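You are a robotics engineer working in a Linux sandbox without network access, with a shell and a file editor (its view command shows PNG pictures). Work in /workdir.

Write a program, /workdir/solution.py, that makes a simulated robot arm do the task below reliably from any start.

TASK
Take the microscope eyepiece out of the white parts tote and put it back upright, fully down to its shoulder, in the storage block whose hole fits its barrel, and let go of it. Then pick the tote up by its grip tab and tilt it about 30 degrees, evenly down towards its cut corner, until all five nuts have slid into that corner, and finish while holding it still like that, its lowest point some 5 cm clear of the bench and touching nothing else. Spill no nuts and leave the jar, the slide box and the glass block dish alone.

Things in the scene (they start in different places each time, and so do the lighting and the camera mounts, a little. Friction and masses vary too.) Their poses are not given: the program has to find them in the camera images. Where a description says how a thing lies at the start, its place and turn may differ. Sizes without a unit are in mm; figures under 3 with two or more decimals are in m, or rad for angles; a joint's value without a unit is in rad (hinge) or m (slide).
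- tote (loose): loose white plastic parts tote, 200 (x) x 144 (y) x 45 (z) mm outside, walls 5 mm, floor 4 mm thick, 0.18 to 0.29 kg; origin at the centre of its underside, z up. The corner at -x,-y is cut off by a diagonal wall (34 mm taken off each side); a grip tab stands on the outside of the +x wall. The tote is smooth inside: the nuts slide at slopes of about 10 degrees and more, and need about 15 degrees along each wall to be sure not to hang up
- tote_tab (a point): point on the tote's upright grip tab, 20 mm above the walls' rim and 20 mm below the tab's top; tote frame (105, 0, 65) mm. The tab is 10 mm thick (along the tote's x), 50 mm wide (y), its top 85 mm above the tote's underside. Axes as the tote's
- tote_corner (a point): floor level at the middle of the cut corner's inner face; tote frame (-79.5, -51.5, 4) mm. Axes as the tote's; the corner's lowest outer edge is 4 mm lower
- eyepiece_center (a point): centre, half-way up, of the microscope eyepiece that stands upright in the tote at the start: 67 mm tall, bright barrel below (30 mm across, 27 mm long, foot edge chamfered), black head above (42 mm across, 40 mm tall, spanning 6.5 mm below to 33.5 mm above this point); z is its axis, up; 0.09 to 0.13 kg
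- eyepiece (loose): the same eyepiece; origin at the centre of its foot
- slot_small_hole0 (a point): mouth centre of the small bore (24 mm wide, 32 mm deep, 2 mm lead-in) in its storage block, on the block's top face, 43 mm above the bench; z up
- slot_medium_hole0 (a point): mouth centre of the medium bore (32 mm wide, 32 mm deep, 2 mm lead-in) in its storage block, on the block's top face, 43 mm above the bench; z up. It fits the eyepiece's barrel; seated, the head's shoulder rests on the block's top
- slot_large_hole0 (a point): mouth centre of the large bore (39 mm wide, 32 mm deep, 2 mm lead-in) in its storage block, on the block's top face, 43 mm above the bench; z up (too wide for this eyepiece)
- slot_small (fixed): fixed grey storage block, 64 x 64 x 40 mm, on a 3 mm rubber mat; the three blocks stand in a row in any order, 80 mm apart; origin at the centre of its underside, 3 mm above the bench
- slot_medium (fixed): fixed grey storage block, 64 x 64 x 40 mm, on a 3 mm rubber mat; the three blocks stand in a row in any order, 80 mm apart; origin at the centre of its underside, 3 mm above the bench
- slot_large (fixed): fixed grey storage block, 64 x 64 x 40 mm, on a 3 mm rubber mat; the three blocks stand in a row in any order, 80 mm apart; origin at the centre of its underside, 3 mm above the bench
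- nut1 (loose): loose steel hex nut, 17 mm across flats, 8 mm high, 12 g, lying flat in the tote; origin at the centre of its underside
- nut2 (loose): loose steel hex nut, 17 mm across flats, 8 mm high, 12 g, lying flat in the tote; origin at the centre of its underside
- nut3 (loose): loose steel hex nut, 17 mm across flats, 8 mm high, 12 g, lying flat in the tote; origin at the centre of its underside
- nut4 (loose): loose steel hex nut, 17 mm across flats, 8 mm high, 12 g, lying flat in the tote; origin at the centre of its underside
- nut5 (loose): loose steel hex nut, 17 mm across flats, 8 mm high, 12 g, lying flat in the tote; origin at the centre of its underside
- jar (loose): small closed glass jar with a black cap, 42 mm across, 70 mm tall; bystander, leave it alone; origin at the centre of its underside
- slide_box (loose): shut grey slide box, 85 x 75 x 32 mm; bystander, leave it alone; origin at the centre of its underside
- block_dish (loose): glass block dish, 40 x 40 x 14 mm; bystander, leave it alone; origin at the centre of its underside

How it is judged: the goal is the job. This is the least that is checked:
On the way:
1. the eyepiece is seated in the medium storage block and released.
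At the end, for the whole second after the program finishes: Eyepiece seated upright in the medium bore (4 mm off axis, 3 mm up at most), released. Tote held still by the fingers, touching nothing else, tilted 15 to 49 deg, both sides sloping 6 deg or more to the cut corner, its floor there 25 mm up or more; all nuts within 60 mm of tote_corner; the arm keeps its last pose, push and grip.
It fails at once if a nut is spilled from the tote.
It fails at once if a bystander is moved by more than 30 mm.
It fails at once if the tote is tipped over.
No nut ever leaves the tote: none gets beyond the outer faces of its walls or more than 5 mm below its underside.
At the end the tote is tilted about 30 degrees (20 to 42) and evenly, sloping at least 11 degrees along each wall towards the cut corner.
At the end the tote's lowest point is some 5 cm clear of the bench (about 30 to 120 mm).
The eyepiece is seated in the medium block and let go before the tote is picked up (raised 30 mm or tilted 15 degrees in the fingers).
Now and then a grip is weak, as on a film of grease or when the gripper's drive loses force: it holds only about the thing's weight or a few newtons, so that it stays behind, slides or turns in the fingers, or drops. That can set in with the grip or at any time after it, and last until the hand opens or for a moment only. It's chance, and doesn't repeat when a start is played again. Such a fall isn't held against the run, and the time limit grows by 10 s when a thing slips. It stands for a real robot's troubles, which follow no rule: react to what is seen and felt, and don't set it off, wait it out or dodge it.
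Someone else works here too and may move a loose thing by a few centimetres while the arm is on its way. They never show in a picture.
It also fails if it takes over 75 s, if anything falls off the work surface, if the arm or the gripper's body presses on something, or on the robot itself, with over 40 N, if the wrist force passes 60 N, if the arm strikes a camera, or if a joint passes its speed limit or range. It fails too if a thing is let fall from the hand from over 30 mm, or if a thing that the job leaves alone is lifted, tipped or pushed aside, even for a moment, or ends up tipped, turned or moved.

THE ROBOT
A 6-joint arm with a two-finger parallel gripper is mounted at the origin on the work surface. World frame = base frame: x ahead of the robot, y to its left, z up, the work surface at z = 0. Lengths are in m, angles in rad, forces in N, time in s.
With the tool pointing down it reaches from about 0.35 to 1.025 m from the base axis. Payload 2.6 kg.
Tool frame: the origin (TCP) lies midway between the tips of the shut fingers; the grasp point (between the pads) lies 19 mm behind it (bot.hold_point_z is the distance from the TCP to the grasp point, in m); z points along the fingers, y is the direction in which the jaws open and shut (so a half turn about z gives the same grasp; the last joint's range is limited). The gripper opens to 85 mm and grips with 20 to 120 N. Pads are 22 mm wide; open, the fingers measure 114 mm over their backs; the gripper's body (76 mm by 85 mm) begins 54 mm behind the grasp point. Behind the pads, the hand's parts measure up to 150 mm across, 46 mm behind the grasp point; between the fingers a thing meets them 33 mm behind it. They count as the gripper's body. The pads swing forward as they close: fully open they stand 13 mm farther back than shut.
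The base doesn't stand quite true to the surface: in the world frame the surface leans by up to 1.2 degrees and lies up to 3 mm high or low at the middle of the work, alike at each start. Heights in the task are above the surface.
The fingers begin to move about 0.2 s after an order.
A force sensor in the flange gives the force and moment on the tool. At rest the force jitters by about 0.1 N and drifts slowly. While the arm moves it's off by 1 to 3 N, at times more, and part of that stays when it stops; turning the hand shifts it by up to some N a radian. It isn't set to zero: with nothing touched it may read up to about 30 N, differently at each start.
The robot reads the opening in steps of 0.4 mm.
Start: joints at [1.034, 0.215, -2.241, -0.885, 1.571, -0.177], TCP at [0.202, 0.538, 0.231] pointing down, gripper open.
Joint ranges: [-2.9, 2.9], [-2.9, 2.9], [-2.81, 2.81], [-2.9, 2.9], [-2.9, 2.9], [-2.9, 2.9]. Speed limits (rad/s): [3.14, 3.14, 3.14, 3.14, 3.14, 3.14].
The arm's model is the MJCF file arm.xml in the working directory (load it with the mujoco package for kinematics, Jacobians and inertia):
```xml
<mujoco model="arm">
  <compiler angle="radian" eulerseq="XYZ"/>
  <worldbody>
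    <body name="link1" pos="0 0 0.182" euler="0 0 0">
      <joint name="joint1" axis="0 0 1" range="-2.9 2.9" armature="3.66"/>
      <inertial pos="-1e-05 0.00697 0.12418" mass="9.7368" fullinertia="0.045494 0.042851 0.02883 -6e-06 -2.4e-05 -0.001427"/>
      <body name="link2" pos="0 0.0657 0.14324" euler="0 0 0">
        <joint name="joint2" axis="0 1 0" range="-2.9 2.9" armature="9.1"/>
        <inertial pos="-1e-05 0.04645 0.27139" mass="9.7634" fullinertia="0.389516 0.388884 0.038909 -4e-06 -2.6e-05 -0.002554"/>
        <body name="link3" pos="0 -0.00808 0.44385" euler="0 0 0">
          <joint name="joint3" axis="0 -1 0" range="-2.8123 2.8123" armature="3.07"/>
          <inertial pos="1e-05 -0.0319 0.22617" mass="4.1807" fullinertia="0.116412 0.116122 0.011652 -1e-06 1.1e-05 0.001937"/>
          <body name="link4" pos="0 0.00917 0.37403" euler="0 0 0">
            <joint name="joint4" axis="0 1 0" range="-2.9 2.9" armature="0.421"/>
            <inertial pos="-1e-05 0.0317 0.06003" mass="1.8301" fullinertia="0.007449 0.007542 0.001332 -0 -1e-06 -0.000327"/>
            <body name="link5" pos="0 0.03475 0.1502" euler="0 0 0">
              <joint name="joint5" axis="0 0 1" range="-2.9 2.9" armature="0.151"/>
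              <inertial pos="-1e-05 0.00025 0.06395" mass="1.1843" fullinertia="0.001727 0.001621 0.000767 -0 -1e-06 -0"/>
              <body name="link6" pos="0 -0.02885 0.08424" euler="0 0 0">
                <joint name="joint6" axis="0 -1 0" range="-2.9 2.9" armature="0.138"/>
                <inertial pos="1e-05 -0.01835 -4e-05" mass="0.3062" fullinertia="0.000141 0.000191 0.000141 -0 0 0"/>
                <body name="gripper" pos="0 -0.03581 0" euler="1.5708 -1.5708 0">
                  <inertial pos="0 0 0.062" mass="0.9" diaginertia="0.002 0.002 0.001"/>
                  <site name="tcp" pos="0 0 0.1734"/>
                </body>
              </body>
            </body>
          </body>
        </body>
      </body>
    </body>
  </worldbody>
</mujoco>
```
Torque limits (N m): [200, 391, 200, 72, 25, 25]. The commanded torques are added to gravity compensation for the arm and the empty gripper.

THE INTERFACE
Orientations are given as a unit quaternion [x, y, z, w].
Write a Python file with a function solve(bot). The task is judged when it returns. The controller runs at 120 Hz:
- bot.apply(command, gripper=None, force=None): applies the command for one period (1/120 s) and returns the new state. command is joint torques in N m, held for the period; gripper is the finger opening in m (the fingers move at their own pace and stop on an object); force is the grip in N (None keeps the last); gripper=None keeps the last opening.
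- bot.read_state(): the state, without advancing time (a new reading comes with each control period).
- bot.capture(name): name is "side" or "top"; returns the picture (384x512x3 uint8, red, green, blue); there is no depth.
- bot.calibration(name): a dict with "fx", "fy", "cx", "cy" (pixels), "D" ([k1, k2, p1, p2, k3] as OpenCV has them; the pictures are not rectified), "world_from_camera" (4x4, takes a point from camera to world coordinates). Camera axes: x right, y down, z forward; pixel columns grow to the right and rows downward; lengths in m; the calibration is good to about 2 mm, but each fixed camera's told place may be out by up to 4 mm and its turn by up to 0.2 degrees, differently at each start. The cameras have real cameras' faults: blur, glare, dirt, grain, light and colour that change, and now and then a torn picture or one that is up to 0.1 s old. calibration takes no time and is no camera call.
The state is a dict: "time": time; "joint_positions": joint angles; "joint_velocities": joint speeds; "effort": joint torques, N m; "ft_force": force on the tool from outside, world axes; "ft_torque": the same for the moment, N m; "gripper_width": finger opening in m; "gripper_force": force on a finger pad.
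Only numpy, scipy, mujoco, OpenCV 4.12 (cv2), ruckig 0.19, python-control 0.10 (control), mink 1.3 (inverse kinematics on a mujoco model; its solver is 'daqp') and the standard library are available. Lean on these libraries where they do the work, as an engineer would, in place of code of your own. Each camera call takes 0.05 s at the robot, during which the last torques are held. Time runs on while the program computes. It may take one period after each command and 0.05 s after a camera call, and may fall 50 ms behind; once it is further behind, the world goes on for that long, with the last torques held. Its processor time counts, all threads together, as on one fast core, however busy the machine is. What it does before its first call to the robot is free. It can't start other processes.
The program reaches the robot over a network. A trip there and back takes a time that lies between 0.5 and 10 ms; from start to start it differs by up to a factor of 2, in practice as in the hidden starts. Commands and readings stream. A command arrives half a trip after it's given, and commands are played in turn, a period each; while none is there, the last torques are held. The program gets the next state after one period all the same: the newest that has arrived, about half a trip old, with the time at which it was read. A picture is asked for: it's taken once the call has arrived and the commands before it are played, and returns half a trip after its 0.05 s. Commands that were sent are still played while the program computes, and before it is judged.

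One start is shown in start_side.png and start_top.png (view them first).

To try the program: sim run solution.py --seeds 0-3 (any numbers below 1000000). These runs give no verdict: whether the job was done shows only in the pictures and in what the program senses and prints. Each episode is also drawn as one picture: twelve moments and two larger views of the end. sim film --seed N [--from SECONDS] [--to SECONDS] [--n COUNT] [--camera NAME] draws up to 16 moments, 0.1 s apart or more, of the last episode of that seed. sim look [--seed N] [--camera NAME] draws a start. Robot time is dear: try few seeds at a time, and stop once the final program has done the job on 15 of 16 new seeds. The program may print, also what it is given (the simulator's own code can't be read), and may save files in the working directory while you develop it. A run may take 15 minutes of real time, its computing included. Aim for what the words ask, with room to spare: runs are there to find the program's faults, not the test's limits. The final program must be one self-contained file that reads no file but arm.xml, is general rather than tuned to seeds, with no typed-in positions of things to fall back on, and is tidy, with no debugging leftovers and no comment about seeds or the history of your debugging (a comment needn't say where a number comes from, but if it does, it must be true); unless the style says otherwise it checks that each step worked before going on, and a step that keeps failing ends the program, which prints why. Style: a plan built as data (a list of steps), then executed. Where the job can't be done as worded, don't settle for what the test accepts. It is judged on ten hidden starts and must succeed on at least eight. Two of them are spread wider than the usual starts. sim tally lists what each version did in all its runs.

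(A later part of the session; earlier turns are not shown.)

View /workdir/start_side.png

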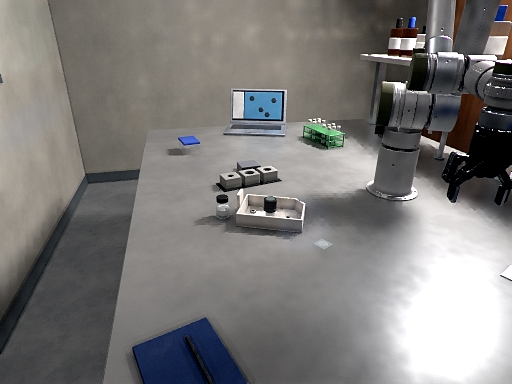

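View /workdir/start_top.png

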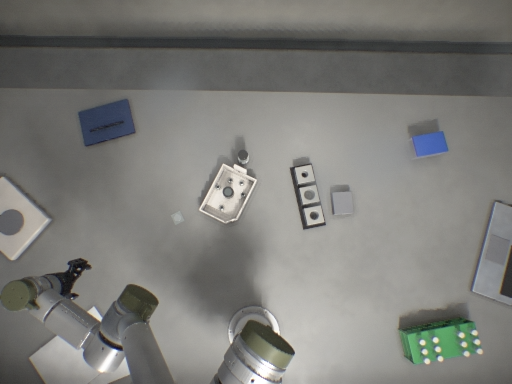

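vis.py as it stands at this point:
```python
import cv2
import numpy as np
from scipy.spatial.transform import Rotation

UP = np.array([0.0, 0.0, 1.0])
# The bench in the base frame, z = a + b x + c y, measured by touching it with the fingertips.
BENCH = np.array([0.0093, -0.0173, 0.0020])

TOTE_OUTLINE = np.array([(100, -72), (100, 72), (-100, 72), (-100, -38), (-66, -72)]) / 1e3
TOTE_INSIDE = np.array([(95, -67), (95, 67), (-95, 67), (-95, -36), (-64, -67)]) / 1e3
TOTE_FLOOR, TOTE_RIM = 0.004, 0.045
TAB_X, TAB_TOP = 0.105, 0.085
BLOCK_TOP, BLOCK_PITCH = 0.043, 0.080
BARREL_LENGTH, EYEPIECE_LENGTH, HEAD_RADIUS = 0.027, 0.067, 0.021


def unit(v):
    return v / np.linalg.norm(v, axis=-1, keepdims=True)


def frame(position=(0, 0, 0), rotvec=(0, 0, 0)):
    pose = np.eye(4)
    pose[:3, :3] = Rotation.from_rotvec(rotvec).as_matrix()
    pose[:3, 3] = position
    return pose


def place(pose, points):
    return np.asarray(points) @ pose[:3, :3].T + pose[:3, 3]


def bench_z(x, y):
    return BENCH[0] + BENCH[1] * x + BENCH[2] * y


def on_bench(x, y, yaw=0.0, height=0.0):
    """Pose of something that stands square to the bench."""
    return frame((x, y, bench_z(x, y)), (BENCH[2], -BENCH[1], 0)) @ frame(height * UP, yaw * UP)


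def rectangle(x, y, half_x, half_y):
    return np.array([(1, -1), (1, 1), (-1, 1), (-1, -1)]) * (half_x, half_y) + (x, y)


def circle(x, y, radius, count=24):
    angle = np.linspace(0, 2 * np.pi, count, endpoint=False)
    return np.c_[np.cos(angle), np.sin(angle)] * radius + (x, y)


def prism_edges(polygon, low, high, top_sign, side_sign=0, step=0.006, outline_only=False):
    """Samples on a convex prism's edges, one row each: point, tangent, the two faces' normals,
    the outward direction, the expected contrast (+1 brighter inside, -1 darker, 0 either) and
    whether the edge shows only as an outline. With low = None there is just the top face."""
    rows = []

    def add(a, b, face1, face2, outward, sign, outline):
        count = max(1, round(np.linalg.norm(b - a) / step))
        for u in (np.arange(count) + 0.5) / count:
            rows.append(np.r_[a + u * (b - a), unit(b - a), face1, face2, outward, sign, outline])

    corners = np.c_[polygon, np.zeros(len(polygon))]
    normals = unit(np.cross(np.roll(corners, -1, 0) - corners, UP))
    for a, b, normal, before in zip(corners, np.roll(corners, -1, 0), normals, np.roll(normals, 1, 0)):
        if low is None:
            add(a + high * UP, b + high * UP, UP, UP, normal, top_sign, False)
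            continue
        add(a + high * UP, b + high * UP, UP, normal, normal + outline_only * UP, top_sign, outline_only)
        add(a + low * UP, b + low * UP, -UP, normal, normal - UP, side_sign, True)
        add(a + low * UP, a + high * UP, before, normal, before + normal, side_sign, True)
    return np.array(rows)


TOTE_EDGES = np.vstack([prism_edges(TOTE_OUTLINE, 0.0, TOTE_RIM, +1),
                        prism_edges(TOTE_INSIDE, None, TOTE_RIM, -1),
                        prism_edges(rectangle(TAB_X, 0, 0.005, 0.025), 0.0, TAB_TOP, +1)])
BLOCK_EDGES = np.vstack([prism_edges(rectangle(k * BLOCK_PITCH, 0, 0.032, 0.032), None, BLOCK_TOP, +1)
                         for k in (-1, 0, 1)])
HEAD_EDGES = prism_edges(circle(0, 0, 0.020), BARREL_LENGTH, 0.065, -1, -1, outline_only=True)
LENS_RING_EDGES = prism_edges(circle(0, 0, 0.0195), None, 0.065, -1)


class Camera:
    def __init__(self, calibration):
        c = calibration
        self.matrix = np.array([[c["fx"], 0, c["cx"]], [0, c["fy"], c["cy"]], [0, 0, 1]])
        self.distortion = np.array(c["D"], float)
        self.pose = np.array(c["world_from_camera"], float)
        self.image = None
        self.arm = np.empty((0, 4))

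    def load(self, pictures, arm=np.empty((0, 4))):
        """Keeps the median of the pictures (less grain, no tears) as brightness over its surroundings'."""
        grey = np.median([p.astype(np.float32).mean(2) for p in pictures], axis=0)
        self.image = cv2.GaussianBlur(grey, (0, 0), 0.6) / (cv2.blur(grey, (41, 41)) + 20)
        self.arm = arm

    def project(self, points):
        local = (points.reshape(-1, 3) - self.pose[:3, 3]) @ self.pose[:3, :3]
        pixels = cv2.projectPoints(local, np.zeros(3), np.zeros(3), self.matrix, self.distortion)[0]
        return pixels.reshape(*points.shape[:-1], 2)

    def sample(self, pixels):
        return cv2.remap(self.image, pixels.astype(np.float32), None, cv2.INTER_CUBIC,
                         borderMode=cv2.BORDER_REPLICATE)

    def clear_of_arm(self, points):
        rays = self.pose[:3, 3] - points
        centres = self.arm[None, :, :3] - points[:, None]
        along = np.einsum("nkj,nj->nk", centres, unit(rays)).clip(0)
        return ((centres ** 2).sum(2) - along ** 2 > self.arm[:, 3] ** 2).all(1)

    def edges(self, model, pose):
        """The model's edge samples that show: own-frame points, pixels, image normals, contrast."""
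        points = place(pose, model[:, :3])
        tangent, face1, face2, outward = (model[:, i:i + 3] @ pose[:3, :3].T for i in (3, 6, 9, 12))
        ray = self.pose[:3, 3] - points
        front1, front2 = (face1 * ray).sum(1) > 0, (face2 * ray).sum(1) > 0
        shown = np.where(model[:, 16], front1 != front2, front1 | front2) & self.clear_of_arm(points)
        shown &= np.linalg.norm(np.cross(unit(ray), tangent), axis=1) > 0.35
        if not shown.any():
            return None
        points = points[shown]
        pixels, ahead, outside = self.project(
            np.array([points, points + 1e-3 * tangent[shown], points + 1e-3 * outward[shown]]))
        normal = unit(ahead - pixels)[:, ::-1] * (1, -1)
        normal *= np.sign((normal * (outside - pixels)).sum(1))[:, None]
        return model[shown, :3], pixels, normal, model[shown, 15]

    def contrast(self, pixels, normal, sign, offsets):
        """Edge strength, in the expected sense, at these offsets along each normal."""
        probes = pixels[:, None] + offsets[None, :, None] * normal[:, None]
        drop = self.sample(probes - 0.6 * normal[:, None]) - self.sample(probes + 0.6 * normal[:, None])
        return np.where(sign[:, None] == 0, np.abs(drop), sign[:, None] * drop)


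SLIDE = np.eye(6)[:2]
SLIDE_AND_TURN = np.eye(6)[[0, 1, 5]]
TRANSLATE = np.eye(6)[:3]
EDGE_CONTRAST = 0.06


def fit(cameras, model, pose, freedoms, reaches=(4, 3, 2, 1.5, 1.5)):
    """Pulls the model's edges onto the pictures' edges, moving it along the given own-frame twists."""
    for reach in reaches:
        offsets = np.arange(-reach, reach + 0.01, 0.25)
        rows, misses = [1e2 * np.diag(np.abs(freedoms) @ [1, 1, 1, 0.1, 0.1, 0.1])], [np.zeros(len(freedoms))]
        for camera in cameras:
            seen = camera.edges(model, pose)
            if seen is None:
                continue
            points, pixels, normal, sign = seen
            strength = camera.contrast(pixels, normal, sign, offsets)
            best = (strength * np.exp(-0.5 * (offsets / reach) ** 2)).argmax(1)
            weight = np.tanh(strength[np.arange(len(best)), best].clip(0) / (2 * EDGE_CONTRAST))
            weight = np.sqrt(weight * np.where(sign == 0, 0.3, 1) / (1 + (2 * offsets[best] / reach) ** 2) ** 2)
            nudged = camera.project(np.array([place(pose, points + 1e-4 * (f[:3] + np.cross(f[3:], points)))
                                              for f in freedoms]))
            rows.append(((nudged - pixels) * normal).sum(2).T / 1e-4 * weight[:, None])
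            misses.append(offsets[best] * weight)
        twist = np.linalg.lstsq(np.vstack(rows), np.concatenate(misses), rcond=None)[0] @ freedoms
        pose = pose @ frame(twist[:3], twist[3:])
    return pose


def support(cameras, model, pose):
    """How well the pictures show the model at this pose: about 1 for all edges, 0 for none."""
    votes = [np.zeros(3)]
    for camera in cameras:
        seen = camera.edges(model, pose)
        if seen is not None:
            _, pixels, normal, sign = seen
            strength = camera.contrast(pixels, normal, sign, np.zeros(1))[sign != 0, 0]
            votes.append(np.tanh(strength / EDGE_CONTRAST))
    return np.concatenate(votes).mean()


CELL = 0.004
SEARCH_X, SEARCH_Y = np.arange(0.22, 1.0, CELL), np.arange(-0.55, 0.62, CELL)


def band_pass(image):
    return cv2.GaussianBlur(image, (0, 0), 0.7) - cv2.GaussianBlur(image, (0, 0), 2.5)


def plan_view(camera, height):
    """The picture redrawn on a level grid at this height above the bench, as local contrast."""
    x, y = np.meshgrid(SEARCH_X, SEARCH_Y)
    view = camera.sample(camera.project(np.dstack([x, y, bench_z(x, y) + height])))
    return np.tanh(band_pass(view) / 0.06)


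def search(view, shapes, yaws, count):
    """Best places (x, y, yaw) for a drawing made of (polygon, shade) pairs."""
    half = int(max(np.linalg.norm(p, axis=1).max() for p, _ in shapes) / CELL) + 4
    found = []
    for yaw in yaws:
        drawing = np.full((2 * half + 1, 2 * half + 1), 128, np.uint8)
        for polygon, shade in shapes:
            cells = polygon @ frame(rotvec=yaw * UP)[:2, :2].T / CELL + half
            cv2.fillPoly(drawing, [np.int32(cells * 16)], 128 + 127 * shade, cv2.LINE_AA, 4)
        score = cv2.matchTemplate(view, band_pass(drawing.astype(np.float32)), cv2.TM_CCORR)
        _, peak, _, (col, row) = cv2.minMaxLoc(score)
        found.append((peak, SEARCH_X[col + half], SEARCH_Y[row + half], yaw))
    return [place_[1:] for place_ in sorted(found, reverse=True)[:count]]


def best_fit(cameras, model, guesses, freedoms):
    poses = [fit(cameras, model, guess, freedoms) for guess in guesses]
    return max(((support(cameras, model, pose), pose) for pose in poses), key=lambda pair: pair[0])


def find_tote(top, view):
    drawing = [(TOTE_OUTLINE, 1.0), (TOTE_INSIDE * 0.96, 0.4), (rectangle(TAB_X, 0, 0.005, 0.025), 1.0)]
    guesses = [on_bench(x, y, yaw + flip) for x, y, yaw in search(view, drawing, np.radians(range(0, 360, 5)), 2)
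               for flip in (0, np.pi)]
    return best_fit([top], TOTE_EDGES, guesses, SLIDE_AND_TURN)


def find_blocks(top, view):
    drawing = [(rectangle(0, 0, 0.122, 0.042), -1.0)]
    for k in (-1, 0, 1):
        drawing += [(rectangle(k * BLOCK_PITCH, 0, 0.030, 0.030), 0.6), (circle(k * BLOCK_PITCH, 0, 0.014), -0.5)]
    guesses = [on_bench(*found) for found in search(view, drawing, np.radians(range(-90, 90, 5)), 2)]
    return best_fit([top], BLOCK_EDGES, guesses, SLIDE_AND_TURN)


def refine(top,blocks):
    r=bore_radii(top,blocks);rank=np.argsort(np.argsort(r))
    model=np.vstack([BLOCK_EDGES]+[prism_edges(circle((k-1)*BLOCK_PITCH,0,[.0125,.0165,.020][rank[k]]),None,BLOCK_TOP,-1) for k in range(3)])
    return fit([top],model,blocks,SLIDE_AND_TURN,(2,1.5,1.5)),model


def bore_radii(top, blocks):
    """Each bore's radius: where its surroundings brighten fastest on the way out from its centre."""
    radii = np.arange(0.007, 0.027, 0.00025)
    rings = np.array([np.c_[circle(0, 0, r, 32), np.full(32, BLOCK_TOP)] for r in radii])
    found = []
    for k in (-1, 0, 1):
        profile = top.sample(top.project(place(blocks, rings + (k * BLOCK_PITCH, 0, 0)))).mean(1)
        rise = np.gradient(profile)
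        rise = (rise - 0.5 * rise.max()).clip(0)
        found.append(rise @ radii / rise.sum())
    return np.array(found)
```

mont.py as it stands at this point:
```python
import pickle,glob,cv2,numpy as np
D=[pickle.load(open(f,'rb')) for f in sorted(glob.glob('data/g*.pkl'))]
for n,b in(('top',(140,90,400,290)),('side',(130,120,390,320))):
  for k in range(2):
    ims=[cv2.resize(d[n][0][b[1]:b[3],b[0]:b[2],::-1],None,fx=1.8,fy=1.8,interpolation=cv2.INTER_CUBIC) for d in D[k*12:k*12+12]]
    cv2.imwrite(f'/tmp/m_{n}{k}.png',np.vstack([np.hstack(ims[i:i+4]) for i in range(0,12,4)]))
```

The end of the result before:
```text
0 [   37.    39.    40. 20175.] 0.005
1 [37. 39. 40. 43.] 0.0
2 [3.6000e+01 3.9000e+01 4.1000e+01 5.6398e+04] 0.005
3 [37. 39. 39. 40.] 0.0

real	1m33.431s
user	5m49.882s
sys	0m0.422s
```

```bash
cd /workdir; python - <<'E'
v=open('vis.py').read()
geo=v[v.index('def unit'):v.index('def prism_edges')]
vis=v[v.index('def prism_edges'):v.index('def find_blocks')]
head='''"""Put the eyepiece away in the medium block, then tilt the tote's nuts into its cut corner.

Things are found by fitting edge models to the two cameras' pictures, contacts are made under
force feedback, and the job itself is the list PLAN at the end of the file.
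"""
from collections import deque
from typing import Callable, NamedTuple

import cv2
import mink
import mujoco
import numpy as np
from ruckig import InputParameter, Ruckig, Synchronization, Trajectory
from scipy.spatial.transform import Rotation

DT = 1 / 120
UP = np.array([0.0, 0.0, 1.0])
# The bench in the base frame, z = a + b x + c y, measured by touching it with the fingertips.
BENCH = np.array([0.0093, -0.0173, 0.0020])

TOTE_OUTLINE = np.array([(100, -72), (100, 72), (-100, 72), (-100, -38), (-66, -72)]) / 1e3
TOTE_INSIDE = np.array([(95, -67), (95, 67), (-95, 67), (-95, -36), (-64, -67)]) / 1e3
TOTE_CORNER = np.array([-0.0795, -0.0515, 0.004])
TOTE_FLOOR, TOTE_RIM = 0.004, 0.045
TAB_X, TAB_TOP, TAB_THICKNESS = 0.105, 0.085, 0.010
BLOCK_TOP, BLOCK_PITCH = 0.043, 0.080
BORE_RADII = np.array([0.012, 0.016, 0.0195])
BARREL_LENGTH, EYEPIECE_LENGTH, HEAD_RADIUS = 0.027, 0.067, 0.021


class StepFailed(Exception):
    """A step's check did not pass; the message says why."""


def require(condition, reason):
    if not condition:
        raise StepFailed(reason)


# ---------------------------------------------------------------- geometry

'''
geo+='''def shifted(pose, offset):
    return frame(offset) @ pose


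def hand_down(position, jaw_direction):
    """Tool pose square to the bench, with the jaws working along the given direction."""
    down = -on_bench(0, 0)[:3, 2]
    across = unit(np.cross(jaw_direction, down))
    pose = frame(position)
    pose[:3, :3] = np.c_[across, np.cross(down, across), down]
    return pose


# ---------------------------------------------------------------- vision

'''
open('p1.py','w').write(head+geo+vis)
E
cat > p2.py <<'E'
def bore_radii(top, blocks):
    """Each bore's radius: where the picture brightens fastest on the way out from its centre."""
    radii = np.arange(0.007, 0.027, 0.00025)
    rings = np.array([np.c_[circle(0, 0, r, 32), np.full(32, BLOCK_TOP)] for r in radii])
    found = []
    for k in (-1, 0, 1):
        rise = np.gradient(top.sample(top.project(place(blocks, rings + (k * BLOCK_PITCH, 0, 0)))).mean(1))
        rise = (rise - 0.5 * rise.max()).clip(0)
        found.append(rise @ radii / max(rise.sum(), 1e-9))
    return np.array(found)


def find_blocks(top, view):
    """The row's pose, its edge model with the bores in their order, and the medium bore's mouth."""
    drawing = [(rectangle(0, 0, 0.122, 0.042), -1.0)]
    for k in (-1, 0, 1):
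        drawing += [(rectangle(k * BLOCK_PITCH, 0, 0.030, 0.030), 0.6), (circle(k * BLOCK_PITCH, 0, 0.014), -0.5)]
    guesses = [on_bench(*found) for found in search(view, drawing, np.radians(range(-90, 90, 5)), 2)]
    score, blocks = best_fit([top], BLOCK_EDGES, guesses, SLIDE_AND_TURN)
    require(score > 0.6, "the storage blocks are not to be seen")
    for _ in range(2):
        centres = (np.argsort(bore_radii(top, blocks)) - 1) * BLOCK_PITCH
        bores = np.vstack([prism_edges(circle(x, 0, radius + 0.0005), None, BLOCK_TOP, -1)
                           for x, radius in zip(centres, BORE_RADII)])
        model = np.vstack([BLOCK_EDGES, bores])
        blocks = fit([top], bores, blocks, SLIDE_AND_TURN, (2, 1.5, 1.5))
        blocks = fit([top], model, blocks, SLIDE_AND_TURN, (1, 1))
    require(np.diff(np.sort(bore_radii(top, blocks))).min() > 0.0015, "the bores' sizes cannot be told apart")
    return blocks, model, np.array([centres[1], 0, BLOCK_TOP])


def align_cameras(top, side, things):
    """Shifts the side camera until it agrees with the top one on the (model, pose) pairs, then
    moves both by half of the disagreement across the side view. Returns that common shift."""
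    scene = []
    for model, pose in things:
        moved = model.copy()
        moved[:, :3] = place(pose, model[:, :3])
        moved[:, 3:15] = (model[:, 3:15].reshape(-1, 3) @ pose[:3, :3].T).reshape(-1, 12)
        scene.append(moved)
    right, down = side.pose[:3, 0], side.pose[:3, 1]
    freedoms = np.c_[[right, down], np.zeros((2, 3))]
    guesses = [frame(0.005 * (i * right + j * down)) for i, j in ((0, 0), (1, 1), (1, -1), (-1, 1), (-1, -1))]
    error = best_fit([side], np.vstack(scene), guesses, freedoms)[1][:3, 3]
    common = 0.5 * (error @ right) * right * (1, 1, 0)
    top.pose[:3, 3] += common
    side.pose[:3, 3] += common - error
    return common


def edge_votes(camera, model, pose):
    """Per model sample: 0 to 1 for how plainly the picture shows it, NaN where it is out of sight."""
    votes = np.full(len(model), np.nan)
    seen = camera.edges(model, pose)
    if seen is not None:
        shown, pixels, normal, sign = seen
        strength = camera.contrast(pixels, normal, sign, np.array([-0.4, 0, 0.4])).max(1)
        votes[shown] = np.where(sign == 0, np.nan, (strength / EDGE_CONTRAST - 0.5).clip(0, 1))
    return votes


class Sighting:
    """A thing's pose together with the edges that showed, so that a later look can tell if it moved."""

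    def __init__(self, cameras, model, pose):
        self.cameras, self.model, self.pose = cameras, model, pose
        self.votes = self.count_votes()

    def count_votes(self):
        return np.array([edge_votes(camera, self.model, self.pose) for camera in self.cameras])

    def share_still_there(self):
        """Of the edges seen before and not now hidden, the share still in place, in the worse axis."""
        now = self.count_votes()
        before = np.where(np.isnan(now), 0, np.nan_to_num(self.votes))
        kept = before * np.nan_to_num(now)
        facing = self.model[:, 12:14] ** 2
        return ((kept.sum(0) @ facing + 1) / (before.sum(0) @ facing + 1)).min()


# ---------------------------------------------------------------- arm

# Joint friction, identified from slow and fast moves (joint 5 taken to be like joint 6).
COULOMB = np.array([8.3, 22.5, 9.1, 3.9, 1.06, 1.06])
VISCOUS = np.array([4.6, 16.4, 4.7, 1.2, 0.42, 0.42])
BANDWIDTH = 24.0
JOINT_RANGE = np.array([2.9, 2.9, 2.81, 2.9, 2.9, 2.9])
FORCE_LIMIT = 25.0


def profile(distance, speed, acceleration, jerk):
    """Jerk-limited travel from rest to rest along a straight line, one point per control period."""
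    count = len(distance)
    request, path = InputParameter(count), Trajectory(count)
    request.target_position = list(distance)
    request.max_velocity, request.max_acceleration = [speed] * count, [acceleration] * count
    request.max_jerk, request.synchronization = [jerk] * count, Synchronization.Phase
    Ruckig(count).calculate(request, path)
    for t in np.arange(DT, path.duration + DT, DT):
        yield np.array(path.at_time(min(t, path.duration))[0])


class Arm:
    """Computed-torque control with friction feed-forward, following a joint or tool reference."""

    def __init__(self):
        self.model = mujoco.MjModel.from_xml_path("arm.xml")
        self.data = mujoco.MjData(self.model)
        self.kinematics = mink.Configuration(self.model)
        self.task = mink.FrameTask("tcp", "site", position_cost=1.0, orientation_cost=0.3)
        self.velocity, self.integral, self.steady_torque = np.zeros((3, 6))
        self.opening = self.grip = None
        self.load = 0.0, np.zeros(3)
        self.wrenches = deque(maxlen=24)
        self.wrench_zero = np.zeros(6)

    def connect(self, bot):
        self.bot, self.state = bot, bot.read_state()
        self.joints = self.home = np.array(self.state["joint_positions"])
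        self.goal = self.forward(self.joints)

    def forward(self, joints):
        self.data.qpos[:] = joints
        mujoco.mj_kinematics(self.model, self.data)
        pose = frame(self.data.site_xpos[0])
        pose[:3, :3] = self.data.site_xmat[0].reshape(3, 3)
        return pose

    def inverse(self, pose, joints, iterations):
        self.kinematics.update(joints)
        self.task.set_target(mink.SE3.from_matrix(pose))
        for _ in range(iterations):
            step = mink.solve_ik(self.kinematics, [self.task], 1.0, "daqp", damping=1e-8, limits=[])
            self.kinematics.integrate_inplace(step / max(1.0, np.abs(step).max() / 0.3), 1.0)
        return self.kinematics.q.copy()

    @property
    def pose(self):
        return self.forward(self.state["joint_positions"])

    @property
    def width(self):
        return self.state["gripper_width"]

    def wrench(self, samples=3):
        """Force and moment since the last tare, averaged over the newest samples."""
        return np.mean(list(self.wrenches)[-samples:], axis=0) - self.wrench_zero

    def tare(self):
        self.wait(0.15)
        self.wrench_zero = self.wrench_zero + self.wrench(12)

    def outline(self):
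        """Spheres (centre, radius) that cover the arm, for leaving out what it hides."""
        tool = self.pose
        chain = [*self.data.xpos[2:8]]
        spheres = [np.r_[a + u * (b - a), radius]
                   for a, b, radius in zip(chain, chain[1:], (0.11, 0.085, 0.065, 0.05, 0.05))
                   for u in np.linspace(0, 1, 8)]
        half = self.width / 2
        hand = [(0, side * y, z, r) for side in (-1, 1)
                for y, z, r in ((half + 0.006, -0.010, 0.016), (half + 0.008, -0.030, 0.018),
                                (0.035, -0.065, 0.035), (0.010, -0.100, 0.048), (0, -0.150, 0.048))]
        return np.array(spheres + [np.r_[place(tool, sphere[:3]), sphere[3]] for sphere in hand])

    def send(self, torque):
        self.state = self.bot.apply(torque, self.opening, self.grip)
        self.wrenches.append(np.r_[self.state["ft_force"], self.state["ft_torque"]])

    def track_joints(self, joints):
        require((np.abs(joints) < JOINT_RANGE - 0.03).all(), "a joint would reach the end of its range")
        velocity = (joints - self.joints) / DT
        acceleration = ((velocity - self.velocity) / DT).clip(-8, 8)
        error = self.joints - self.state["joint_positions"]
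        lag = velocity - self.state["joint_velocities"]
        tool = self.pose
        mujoco.mj_forward(self.model, self.data)
        inertia, jacobian = np.zeros((6, 6)), np.zeros((3, 6))
        mujoco.mj_fullM(self.model, self.data, inertia)
        weight, centre = self.load
        mujoco.mj_jac(self.model, self.data, jacobian, None, place(tool, centre), self.model.nbody - 1)
        self.integral = (self.integral + 3 * BANDWIDTH ** 2 * DT * inertia @ error).clip(-0.4 * COULOMB, 0.4 * COULOMB)
        self.steady_torque = weight * jacobian[2]
        friction = 0.85 * COULOMB * np.tanh((velocity + 6 * error) / 0.005) + VISCOUS * velocity
        self.joints, self.velocity = joints, velocity
        self.send(inertia @ (acceleration + BANDWIDTH ** 2 * error + 1.5 * BANDWIDTH * lag)
                  + friction + self.integral + self.steady_torque)

    def track(self, pose):
        self.goal = pose
        self.track_joints(self.inverse(pose, self.joints, 2))

    def wait(self, seconds, until=lambda: False):
        for _ in range(round(seconds / DT)):
            self.track_joints(self.joints)
            if until():
                return True
        return False

    def rest(self):
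        """Comes to a stand and leaves a torque that the joints' friction can hold for any time."""
        self.wait(0.12)
        self.wait(0.6, lambda: np.abs(self.state["joint_velocities"]).max() < 0.004)
        self.send(self.steady_torque)

    def swing(self, joints):
        start = self.joints
        for offset in profile(joints - start, 1.3, 3.0, 15.0):
            self.track_joints(start + offset)
        self.goal = self.forward(joints)

    def swing_to(self, pose):
        """Joint-space move to the pose or to its half turn, whichever keeps the last joint more central."""
        guess = np.r_[np.arctan2(pose[1, 3], pose[0, 3]), self.home[1:5], 0.0]
        if self.forward(guess)[:3, 1] @ pose[:3, 1] < 0:
            pose = pose @ frame(rotvec=np.pi * UP)
        joints = self.inverse(pose, guess, 20)
        require(np.abs(self.forward(joints) - pose).max() < 1e-3 and (np.abs(joints) < JOINT_RANGE - 0.03).all(),
                "the place is out of reach")
        self.swing(joints)

    def move(self, pose, speed=0.25, acceleration=0.8, until=lambda: False, pivot=(0, 0, 0)):
        """Moves the pivot (tool frame) in a straight line. Brakes and returns True once `until` holds."""
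        start, end = self.goal @ frame(pivot), pose @ frame(pivot)
        travel = end[:3, 3] - start[:3, 3]
        turn = Rotation.from_matrix(start[:3, :3].T @ end[:3, :3]).as_rotvec()
        length = max(np.linalg.norm(travel), 0.25 * np.linalg.norm(turn), 1e-6)

        def go(distance):
            share = min(distance / length, 1.0)
            self.track(frame(share * travel) @ start @ frame(rotvec=share * turn) @ frame(np.negative(pivot)))

        done = 0.0
        for (distance,) in profile([length], speed, acceleration, 8 * acceleration):
            go(distance)
            step, done = distance - done, distance
            if until():
                while (step := step - 2.0 * DT ** 2) > 0:
                    done += step
                    go(done)
                return True
        return False

    def move_by(self, offset, *args, **kwargs):
        return self.move(shifted(self.goal, offset), *args, **kwargs)

    def rise_to(self, height, **kwargs):
        x, y, z = self.goal[:3, 3]
        return self.move_by(max(bench_z(x, y) + height - z, 0) * UP, **kwargs)

    def close(self, force):
        self.opening, self.grip = 0.0, force
        self.wait(0.25)
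        self.wait(1.2, lambda: self.state["gripper_force"] > 0.7 * force or self.width < 0.002)
        self.wait(0.15)

    def open(self, width):
        self.opening = width
        self.wait(1.2, lambda: abs(self.width - width) < 0.002)
        self.load = 0.0, np.zeros(3)


E
cat > p3.py <<'E'
# ---------------------------------------------------------------- the job

TRAVEL_HEIGHT = 0.145
HEAD_GRIP_HEIGHT = 0.038  # of the TCP above the eyepiece's foot: the open fingers stay above the tote's rim
TAB_GRIP_HEIGHT = 0.050  # of the TCP above the tote's underside
HEAD_GRIP, TAB_GRIP = 60.0, 100.0
TOTE_WEIGHT = 2.9
TILT, CLEARANCE = np.radians(30), 0.055


class Job:
    """The robot and what is known about the scene."""

    def __init__(self, bot):
        self.arm = Arm()
        self.arm.connect(bot)
        self.bot = bot
        self.top, self.side = self.cameras = [Camera(bot.calibration(name)) for name in ("top", "side")]
        self.bore = self.tote = self.eyepiece = None

    def look(self, top=3, side=3):
        """Takes that many pictures with each camera."""
        self.arm.rest()
        for name, camera, count in (("top", self.top, top), ("side", self.side, side)):
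            if count:
                camera.load([self.bot.capture(name) for _ in range(count)], self.arm.outline())
        self.arm.send(self.arm.steady_torque)


def holds_head(arm):
    return abs(arm.width - 2 * HEAD_RADIUS) < 0.005


def holds_tab(arm):
    return abs(arm.width - TAB_THICKNESS) < 0.004


def survey(job):
    """From the arm's starting pose, where it hides nothing, finds the tote and, once, the blocks."""
    arm = job.arm
    if np.abs(arm.joints - arm.home).max() > 0.01:
        arm.rise_to(TRAVEL_HEIGHT)
        arm.swing(arm.home)
    job.look()
    view = plan_view(job.top, TOTE_RIM)
    score, tote = find_tote(job.top, view)
    require(score > 0.3, "the tote is not to be seen")
    if job.bore is None:
        blocks, model, mouth = find_blocks(job.top, view)
        shift = align_cameras(job.top, job.side, [(TOTE_EDGES, tote), (model, blocks)])
        tote, job.blocks = shifted(tote, shift), shifted(blocks, shift)
        job.bore = place(job.blocks, mouth)
    job.tote = Sighting(job.cameras, TOTE_EDGES, tote)
    print('tote', score, tote[:3, 3].round(4), job.bore.round(4))  # DBG


def find_eyepiece(job):
    tote = job.tote.pose
    view = plan_view(job.top, 0.06)
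    x, y = np.meshgrid(SEARCH_X, SEARCH_Y)
    local = place(np.linalg.inv(tote), np.dstack([x, y, 0 * x]))
    view[(np.abs(local[..., :2]) > TOTE_INSIDE[1]).any(2)] = 0
    (x, y, _), = search(view, [(circle(0, 0, HEAD_RADIUS), -1)], [0], 1)
    score, pose = best_fit(job.cameras, HEAD_EDGES, [on_bench(x, y, 0, TOTE_FLOOR)], SLIDE)
    print('eyepiece', score, pose[:3, 3].round(4))  # DBG
    require(score > 0.5, "the eyepiece is not to be seen")
    job.eyepiece = Sighting(job.cameras, HEAD_EDGES, pose)


def reach_over_eyepiece(job):
    """The jaws are set along the tote's x, so that seating shows the cameras' error across the tab."""
    arm = job.arm
    arm.opening = 0.066
    arm.swing_to(hand_down(place(job.eyepiece.pose, 0.115 * UP), job.tote.pose[:3, 0]))
    job.look(top=0)
    job.top.arm = arm.outline()
    share = job.eyepiece.share_still_there()
    print('eyepiece share', share)  # DBG
    require(share > 0.6, "the eyepiece has been moved")


def grip_eyepiece(job):
    arm = job.arm
    arm.tare()
    grasp = hand_down(place(job.eyepiece.pose, HEAD_GRIP_HEIGHT * UP), arm.goal[:3, 1])
    require(not arm.move(grasp, 0.07, until=lambda: arm.wrench()[2] > 6), "the fingers landed on something")
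    arm.close(HEAD_GRIP)
    print('grip', arm.width, arm.state['gripper_force'])  # DBG
    require(holds_head(arm), "the fingers did not close on the eyepiece's head")
    job.foot_in_hand = place(np.linalg.inv(grasp), job.eyepiece.pose[:3, 3])


def over_bore(job, height):
    """Tool pose that puts the held eyepiece's foot this high above the medium bore's mouth."""
    goal = job.arm.goal
    return shifted(goal, job.bore + height * job.blocks[:3, 2] - place(goal, job.foot_in_hand))


def carry_eyepiece(job):
    arm = job.arm

    def lost():
        return not holds_head(arm)

    require(not arm.rise_to(TRAVEL_HEIGHT, until=lost) and not arm.move(over_bore(job, 0.062), until=lost)
            and not arm.move(over_bore(job, 0.028), until=lost), "the eyepiece slipped out of the fingers")


def press(arm, bottom, seconds):
    """Pushes down gently, giving way sideways, until something bears the push or `bottom` is reached."""
    velocity, borne = np.zeros(3), 0
    for _ in range(round(seconds / DT)):
        force = arm.wrench(2)[:3]
        wish = 0.0012 * (force - force.clip(-1.5, 1.5))
        wish[2] = np.clip(0.002 * (force[2] - 9), -0.02, 0.01) if force[2] > 3 else -0.02
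        velocity += 0.35 * (wish.clip(-0.02, 0.02) - velocity)
        arm.track(shifted(arm.goal, velocity * DT))
        borne = borne + 1 if force[2] > 6 and np.linalg.norm(velocity[:2]) < 0.002 else max(borne - 2, 0)
        if borne > 0.25 / DT:
            return True
        if arm.goal[2, 3] < bottom or not holds_head(arm):
            break
    return False


def seat_eyepiece(job):
    """Tries the bore where it was seen and then at places around, mostly along the jaws' direction."""
    arm = job.arm
    mouth = over_bore(job, 0.0)
    level = mouth[2, 3]
    for across, along in ((0, 0), (0, 4), (0, -4), (4, 0), (-4, 0), (0, 8), (0, -8), (4, 5), (-4, -5), (4, -5), (-4, 5)):
        spot = mouth @ frame((across / 1e3, along / 1e3, 0))
        if across or along:
            arm.move_by(0.004 * UP)
            arm.move(shifted(spot, (arm.goal[2, 3] - level) * UP))
        arm.tare()
        if arm.goal[2, 3] > level + 0.01 and not (across or along):
            arm.move(shifted(spot, 0.004 * UP), 0.04, until=lambda: arm.wrench()[2] > 4)
        borne = press(arm, level - BARREL_LENGTH - 0.012, 4.0)
        depth = level - arm.pose[2, 3]
        print('seat', across, along, borne, round(depth, 4), (np.linalg.inv(mouth) @ arm.pose)[:2, 3].round(4), arm.wrench().round(1))  # DBG
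        require(holds_head(arm), "the eyepiece slipped out of the fingers")
        if depth > BARREL_LENGTH - 0.006:
            break
    else:
        raise StepFailed("the eyepiece would not go into the bore")
    jaws = arm.goal[:3, 1]
    error = jaws * (jaws @ (arm.pose[:3, 3] - mouth[:3, 3]))
    job.bore = job.bore + error
    for camera in job.cameras:
        camera.pose[:3, 3] += error


def release_eyepiece(job):
    arm = job.arm
    arm.move_by(0.0003 * UP)
    arm.open(0.054)
    require(arm.width > 0.05, "the fingers did not open")


def check_seated(job):
    seated = on_bench(*job.bore[:2], 0, BLOCK_TOP - BARREL_LENGTH)
    score, pose = best_fit(job.cameras, HEAD_EDGES, [shifted(seated, z * UP) for z in (0, 0.009, 0.018, 0.027)], TRANSLATE)
    print('seated', score, (pose - seated)[:3, 3].round(4))  # DBG
    require(score > 0.4 and np.abs(pose - seated).max() < 0.005, "the eyepiece is not seated")


def tab_grasp(job, height):
    tote = job.tote.pose
    return hand_down(place(tote, (TAB_X - 0.001, 0, height)), tote[:3, 0])


def reach_over_tab(job):
    arm = job.arm
    arm.opening = 0.023
    arm.swing_to(tab_grasp(job, 0.125))
    job.look()
    share = job.tote.share_still_there()
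    print('tote share', share)  # DBG
    require(share > 0.6, "the tote has been moved")


def grip_tab(job):
    arm = job.arm
    arm.tare()
    grasp = hand_down(tab_grasp(job, TAB_GRIP_HEIGHT)[:3, 3], arm.goal[:3, 1])
    if arm.move(grasp, 0.05, until=lambda: arm.wrench()[2] > 5):
        require(arm.pose[2, 3] < grasp[2, 3] + 0.008, "the fingers landed on the tab")
        arm.move_by(0.004 * UP)
    grasp = arm.goal
    arm.move_by(0.001 * job.tote.pose[:3, 0])
    arm.close(TAB_GRIP)
    print('grip', arm.width, arm.state['gripper_force'], arm.wrench().round(2))  # DBG
    require(holds_tab(arm), "the fingers did not close on the tab")
    job.tote_in_hand = np.linalg.inv(arm.goal) @ job.tote.pose


def see_tote(job):
    job.look()
    expected = job.arm.pose @ job.tote_in_hand
    hinge = frame((TAB_X, 0, 0.065))
    score, pose = best_fit(job.cameras, TOTE_EDGES, [expected], np.eye(6))
    delta = np.linalg.inv(expected @ hinge) @ pose @ hinge
    print('see', round(score, 2), (delta[:3, 3] * 1e3).round(1), Rotation.from_matrix(delta[:3, :3]).as_rotvec(degrees=True).round(1), job.arm.width, job.arm.state['gripper_force'], job.arm.wrench().round(2), np.degrees(np.arcsin(pose[2, :2])).round(1))  # DBG
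    return pose


def lift_tote(job):
    arm = job.arm
    arm.tare()
    arm.load = TOTE_WEIGHT, job.tote_in_hand[:3, 3]
    require(not arm.move_by(0.02 * UP, 0.05, 0.3, until=lambda: not holds_tab(arm)), "the tote slipped")
    see_tote(job)
    require(not arm.move_by(0.03 * UP, 0.08, 0.3, until=lambda: not holds_tab(arm)), "the tote slipped")


def tilt_tote(job):
    arm = job.arm
    x, y = job.tote.pose[:2, 3]
    tilted = frame((x, y, 0)) @ job.tote.pose @ frame(rotvec=TILT * unit(np.array([1.0, -1.0, 0])))
    tilted[:3, 3] = x, y, 0
    corners = place(tilted, np.c_[TOTE_OUTLINE, np.zeros(5)])
    tilted[2, 3] = CLEARANCE - (corners[:, 2] - bench_z(*corners.T[:2])).min()
    require(not arm.move(tilted @ np.linalg.inv(job.tote_in_hand), 0.06, 0.15, until=lambda: not holds_tab(arm),
                         pivot=job.tote_in_hand[:3, 3]), "the tote slipped")
    arm.wait(1.0)


def check_tilt(job):
    see_tote(job)
    job.arm.wait(0.3)
    require(holds_tab(job.arm), "the tote slipped")


def back_off(job):
    arm = job.arm
    arm.open(min(max(arm.width + 0.012, 0.023), 0.085))
    arm.rise_to(TRAVEL_HEIGHT)


class Step(NamedTuple):
    name: str
    action: Callable
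    recovery: Callable
    resume_at: str


PLAN = [
    Step("survey the bench", survey, back_off, "survey the bench"),
    Step("find the eyepiece", find_eyepiece, back_off, "survey the bench"),
    Step("reach over the eyepiece", reach_over_eyepiece, back_off, "survey the bench"),
    Step("grip the eyepiece", grip_eyepiece, back_off, "survey the bench"),
    Step("carry the eyepiece", carry_eyepiece, back_off, "survey the bench"),
    Step("seat the eyepiece", seat_eyepiece, back_off, "survey the bench"),
    Step("release the eyepiece", release_eyepiece, back_off, "survey the bench"),
    Step("survey again", survey, back_off, "survey again"),
    Step("check the seating", check_seated, back_off, "find the eyepiece"),
    Step("reach over the tab", reach_over_tab, back_off, "survey again"),
    Step("grip the tab", grip_tab, back_off, "survey again"),
    Step("lift the tote", lift_tote, back_off, "survey again"),
    Step("tilt the tote", tilt_tote, back_off, "survey again"),
    Step("check the tilt", check_tilt, back_off, "survey again"),
]
ATTEMPTS = 3


def solve(bot):
    cv2.setNumThreads(1)
    job = Job(bot)
    names = [step.name for step in PLAN]
    failures = dict.fromkeys(names, 0)
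    index = 0
    while index < len(PLAN):
        step = PLAN[index]
        try:
            print(f"{job.arm.state['time']:.1f} {step.name}")  # DBG
            step.action(job)
            index += 1
        except StepFailed as failure:
            failures[step.name] += 1
            print(f"{job.arm.state['time']:.1f} s, {step.name}: {failure}")
            step.recovery(job)
            if failures[step.name] == ATTEMPTS:
                print(f"Giving up: '{step.name}' failed {ATTEMPTS} times.")
                return
            index = names.index(step.resume_at)
    print("Done.")
E
python - <<'E'
s=open('/workdir/p1.py').read()
s=s.replace('''HEAD_EDGES = prism_edges(circle(0, 0, 0.020), BARREL_LENGTH, 0.065, -1, -1, outline_only=True)
LENS_RING_EDGES = prism_edges(circle(0, 0, 0.0195), None, 0.065, -1)''','''HEAD_EDGES = prism_edges(circle(0, 0, 0.020), BARREL_LENGTH, 0.065, -1, -1, outline_only=True)''')
s=s.replace("return model[shown, :3], pixels","return shown, pixels").replace("            points, pixels, normal, sign = seen\n","            shown, pixels, normal, sign = seen\n            points = model[shown, :3]\n").replace("that show: own-frame points, pixels","that show: their mask, pixels")
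open('/workdir/dev.py','w').write(s+open('/workdir/p2.py').read()+open('/workdir/p3.py').read())
E
rm p1.py p2.py p3.py
cat > wrap.txt <<'E'


import pickle as _pk, time as _tm, sys as _sys
_solve = solve
class _Rec:
    def __init__(s, bot): s.b = bot; s.log = []; s.ims = []; s.hold_point_z = bot.hold_point_z; s.arm=None
    def read_state(s): return s.b.read_state()
    def calibration(s, n): return s.b.calibration(n)
    def capture(s, n):
        im = s.b.capture(n); s.ims.append((n, len(s.log), im)); return im
    def apply(s, c, g=None, f=None):
        st = s.b.apply(c, g, f); a=_sys._getframe(1).f_locals.get('self')
        s.log.append(dict(st, tau=c, qr=a.joints, g=g)); return st
def solve(bot):
    r = _Rec(bot); name = f'data/r{_tm.time_ns() % 10**13 // 1000}.pkl'; print(name)
    try: _solve(r)
    finally: _pk.dump(dict(log=r.log, ims=r.ims, cal={n: bot.calibration(n) for n in ('top', 'side')}), open(name, 'wb'))
E
cat > go.sh <<'E'
cat dev.py wrap.txt > run_dev.py; sim run run_dev.py --seeds $1 | tee -a runs.log
E
cat > t3.py <<'E'
import pickle,glob,time
from dev import *
class B:
    def __init__(s,d):s.d=d;s.k=0
    def read_state(s):return dict(s.d['st'][0])
    def apply(s,*a):return dict(s.d['st'][0])
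    def calibration(s,n):return s.d['cal'][n]
    def capture(s,n):s.k+=1;return s.d[n][s.k%3]
if __name__=='__main__':
  cv2.setNumThreads(1)
  for f in sorted(glob.glob('data/g*.pkl')):
    t=time.process_time();j=Job(B(pickle.load(open(f,'rb'))));survey(j);find_eyepiece(j)
    p=j.eyepiece.pose
    print('   ',np.round(time.process_time()-t,2),[((fit([c],HEAD_EDGES,p,SLIDE)-p)[:2,3]*1e3).round(1) for c in j.cameras],bore_radii(j.top,j.blocks).round(4))
E
python t3.py | grep -v ^tote
```

```text
eyepiece 0.8699813354843852 [0.5875 0.1665 0.0035]
    2.52 [array([0. , 1.1]), array([-0.6, -2.4])] [0.0158 0.0197 0.0119]
eyepiece 0.9341105107335222 [0.5678 0.2454 0.004 ]
    0.81 [array([0.7, 1.5]), array([-1. , -2.9])] [0.019  0.0155 0.012 ]
eyepiece 0.8506242716135752 [0.5871 0.0854 0.0033]
    1.99 [array([0.6, 0.3]), array([-0.5, -1.2])] [0.0194 0.0118 0.0158]
eyepiece 0.886492117426064 [0.5672 0.0097 0.0035]
    0.83 [array([1.2, 0.6]), array([-1. , -2.6])] [0.0155 0.0191 0.0116]
eyepiece 0.8660363846527424 [0.6194 0.0727 0.0027]
    0.75 [array([0.4, 0.6]), array([-0.6, -2.6])] [0.0108 0.0196 0.0158]
eyepiece 0.9107966871156866 [0.5006 0.2209 0.0051]
    0.78 [array([1.2, 1.5]), array([-1.3, -2.8])] [0.0112 0.0154 0.0197]
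eyepiece 0.8878753584264666 [0.6114 0.1121 0.0029]
    1.58 [array([0.6, 0.9]), array([-0.8, -2.8])] [0.0115 0.0195 0.0157]
eyepiece 0.9509147604638243 [0.4563 0.2016 0.0058]
    0.71 [array([0.7, 0.9]), array([-0.6, -1.5])] [0.0156 0.0194 0.0119]
eyepiece 0.9421302497756392 [0.5743 0.0831 0.0035]
    0.7 [array([0.5, 0.3]), array([-0.4, -1.6])] [0.0195 0.0114 0.0157]
eyepiece 0.9233554175330745 [0.4791 0.1121 0.0052]
    0.71 [array([1. , 0.5]), array([-1.5, -3.5])] [0.015 0.019 0.011]
eyepiece 0.9523372192886318 [0.5873 0.0156 0.0032]
    0.71 [array([0.4, 0.5]), array([-0.4, -1.4])] [0.0119 0.0157 0.0195]
eyepiece 0.8717817182002203 [0.5355 0.0667 0.0042]
    0.73 [array([0. , 0.6]), array([-0.5, -2.5])] [0.011  0.0155 0.0189]
eyepiece 0.812467078911963 [0.5353 0.241  0.0045]
    0.87 [array([1.1, 0.6]), array([-0.9, -1.5])] [0.0154 0.0196 0.0116]
eyepiece 0.901156280510544 [0.4984 0.2682 0.0052]
    0.85 [array([0.6, 1.4]), array([-0.7, -1.8])] [0.0119 0.0197 0.016 ]
eyepiece 0.9520437755506481 [0.5326 0.1119 0.0043]
    0.72 [array([0.4, 0.8]), array([-0.6, -1.9])] [0.012  0.0197 0.0162]
eyepiece 0.8213873861080888 [0.5236 0.1074 0.0045]
    0.67 [array([0.5, 0.1]), array([-0.7, -1.5])] [0.0198 0.0161 0.0123]
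eyepiece 0.5381463463958516 [0.5401 0.2007 0.0044]
    0.73 [array([ 0.5, -0. ]), array([-0.6, -1.8])] [0.0158 0.0196 0.0115]
eyepiece 0.9387742519011297 [0.6062 0.0523 0.0029]
    0.77 [array([0.2, 0.7]), array([-0.7, -3.3])] [0.0199 0.0116 0.0158]
eyepiece 0.9209002837128261 [0.5315 0.1849 0.0045]
    0.76 [array([1.5, 1. ]), array([-1. , -2.4])] [0.015  0.0192 0.0115]
eyepiece 0.5849907119164467 [0.5677 0.0798 0.0036]
    0.81 [array([-0.2,  0.4]), array([-0.4, -2.1])] [0.0164 0.0198 0.0116]
eyepiece 0.9369097707733456 [0.4671 0.2089 0.0056]
    0.84 [array([0.2, 0.1]), array([-0.4, -0.7])] [0.0159 0.0113 0.0196]
eyepiece 0.8821516461680766 [0.5915 0.1166 0.0033]
    0.83 [array([1.4, 1.3]), array([-0.9, -3.4])] [0.0118 0.0197 0.0159]
eyepiece 0.8148120864944303 [0.5486 0.0647 0.0039]
    0.81 [array([0.9, 0.6]), array([-0.8, -2.5])] [0.0155 0.0194 0.0116]
eyepiece 0.8726382145364304 [0.5199 0.1564 0.0046]
    0.82 [array([0.6, 0.6]), array([-0.9, -2.5])] [0.0159 0.0198 0.0121]
```

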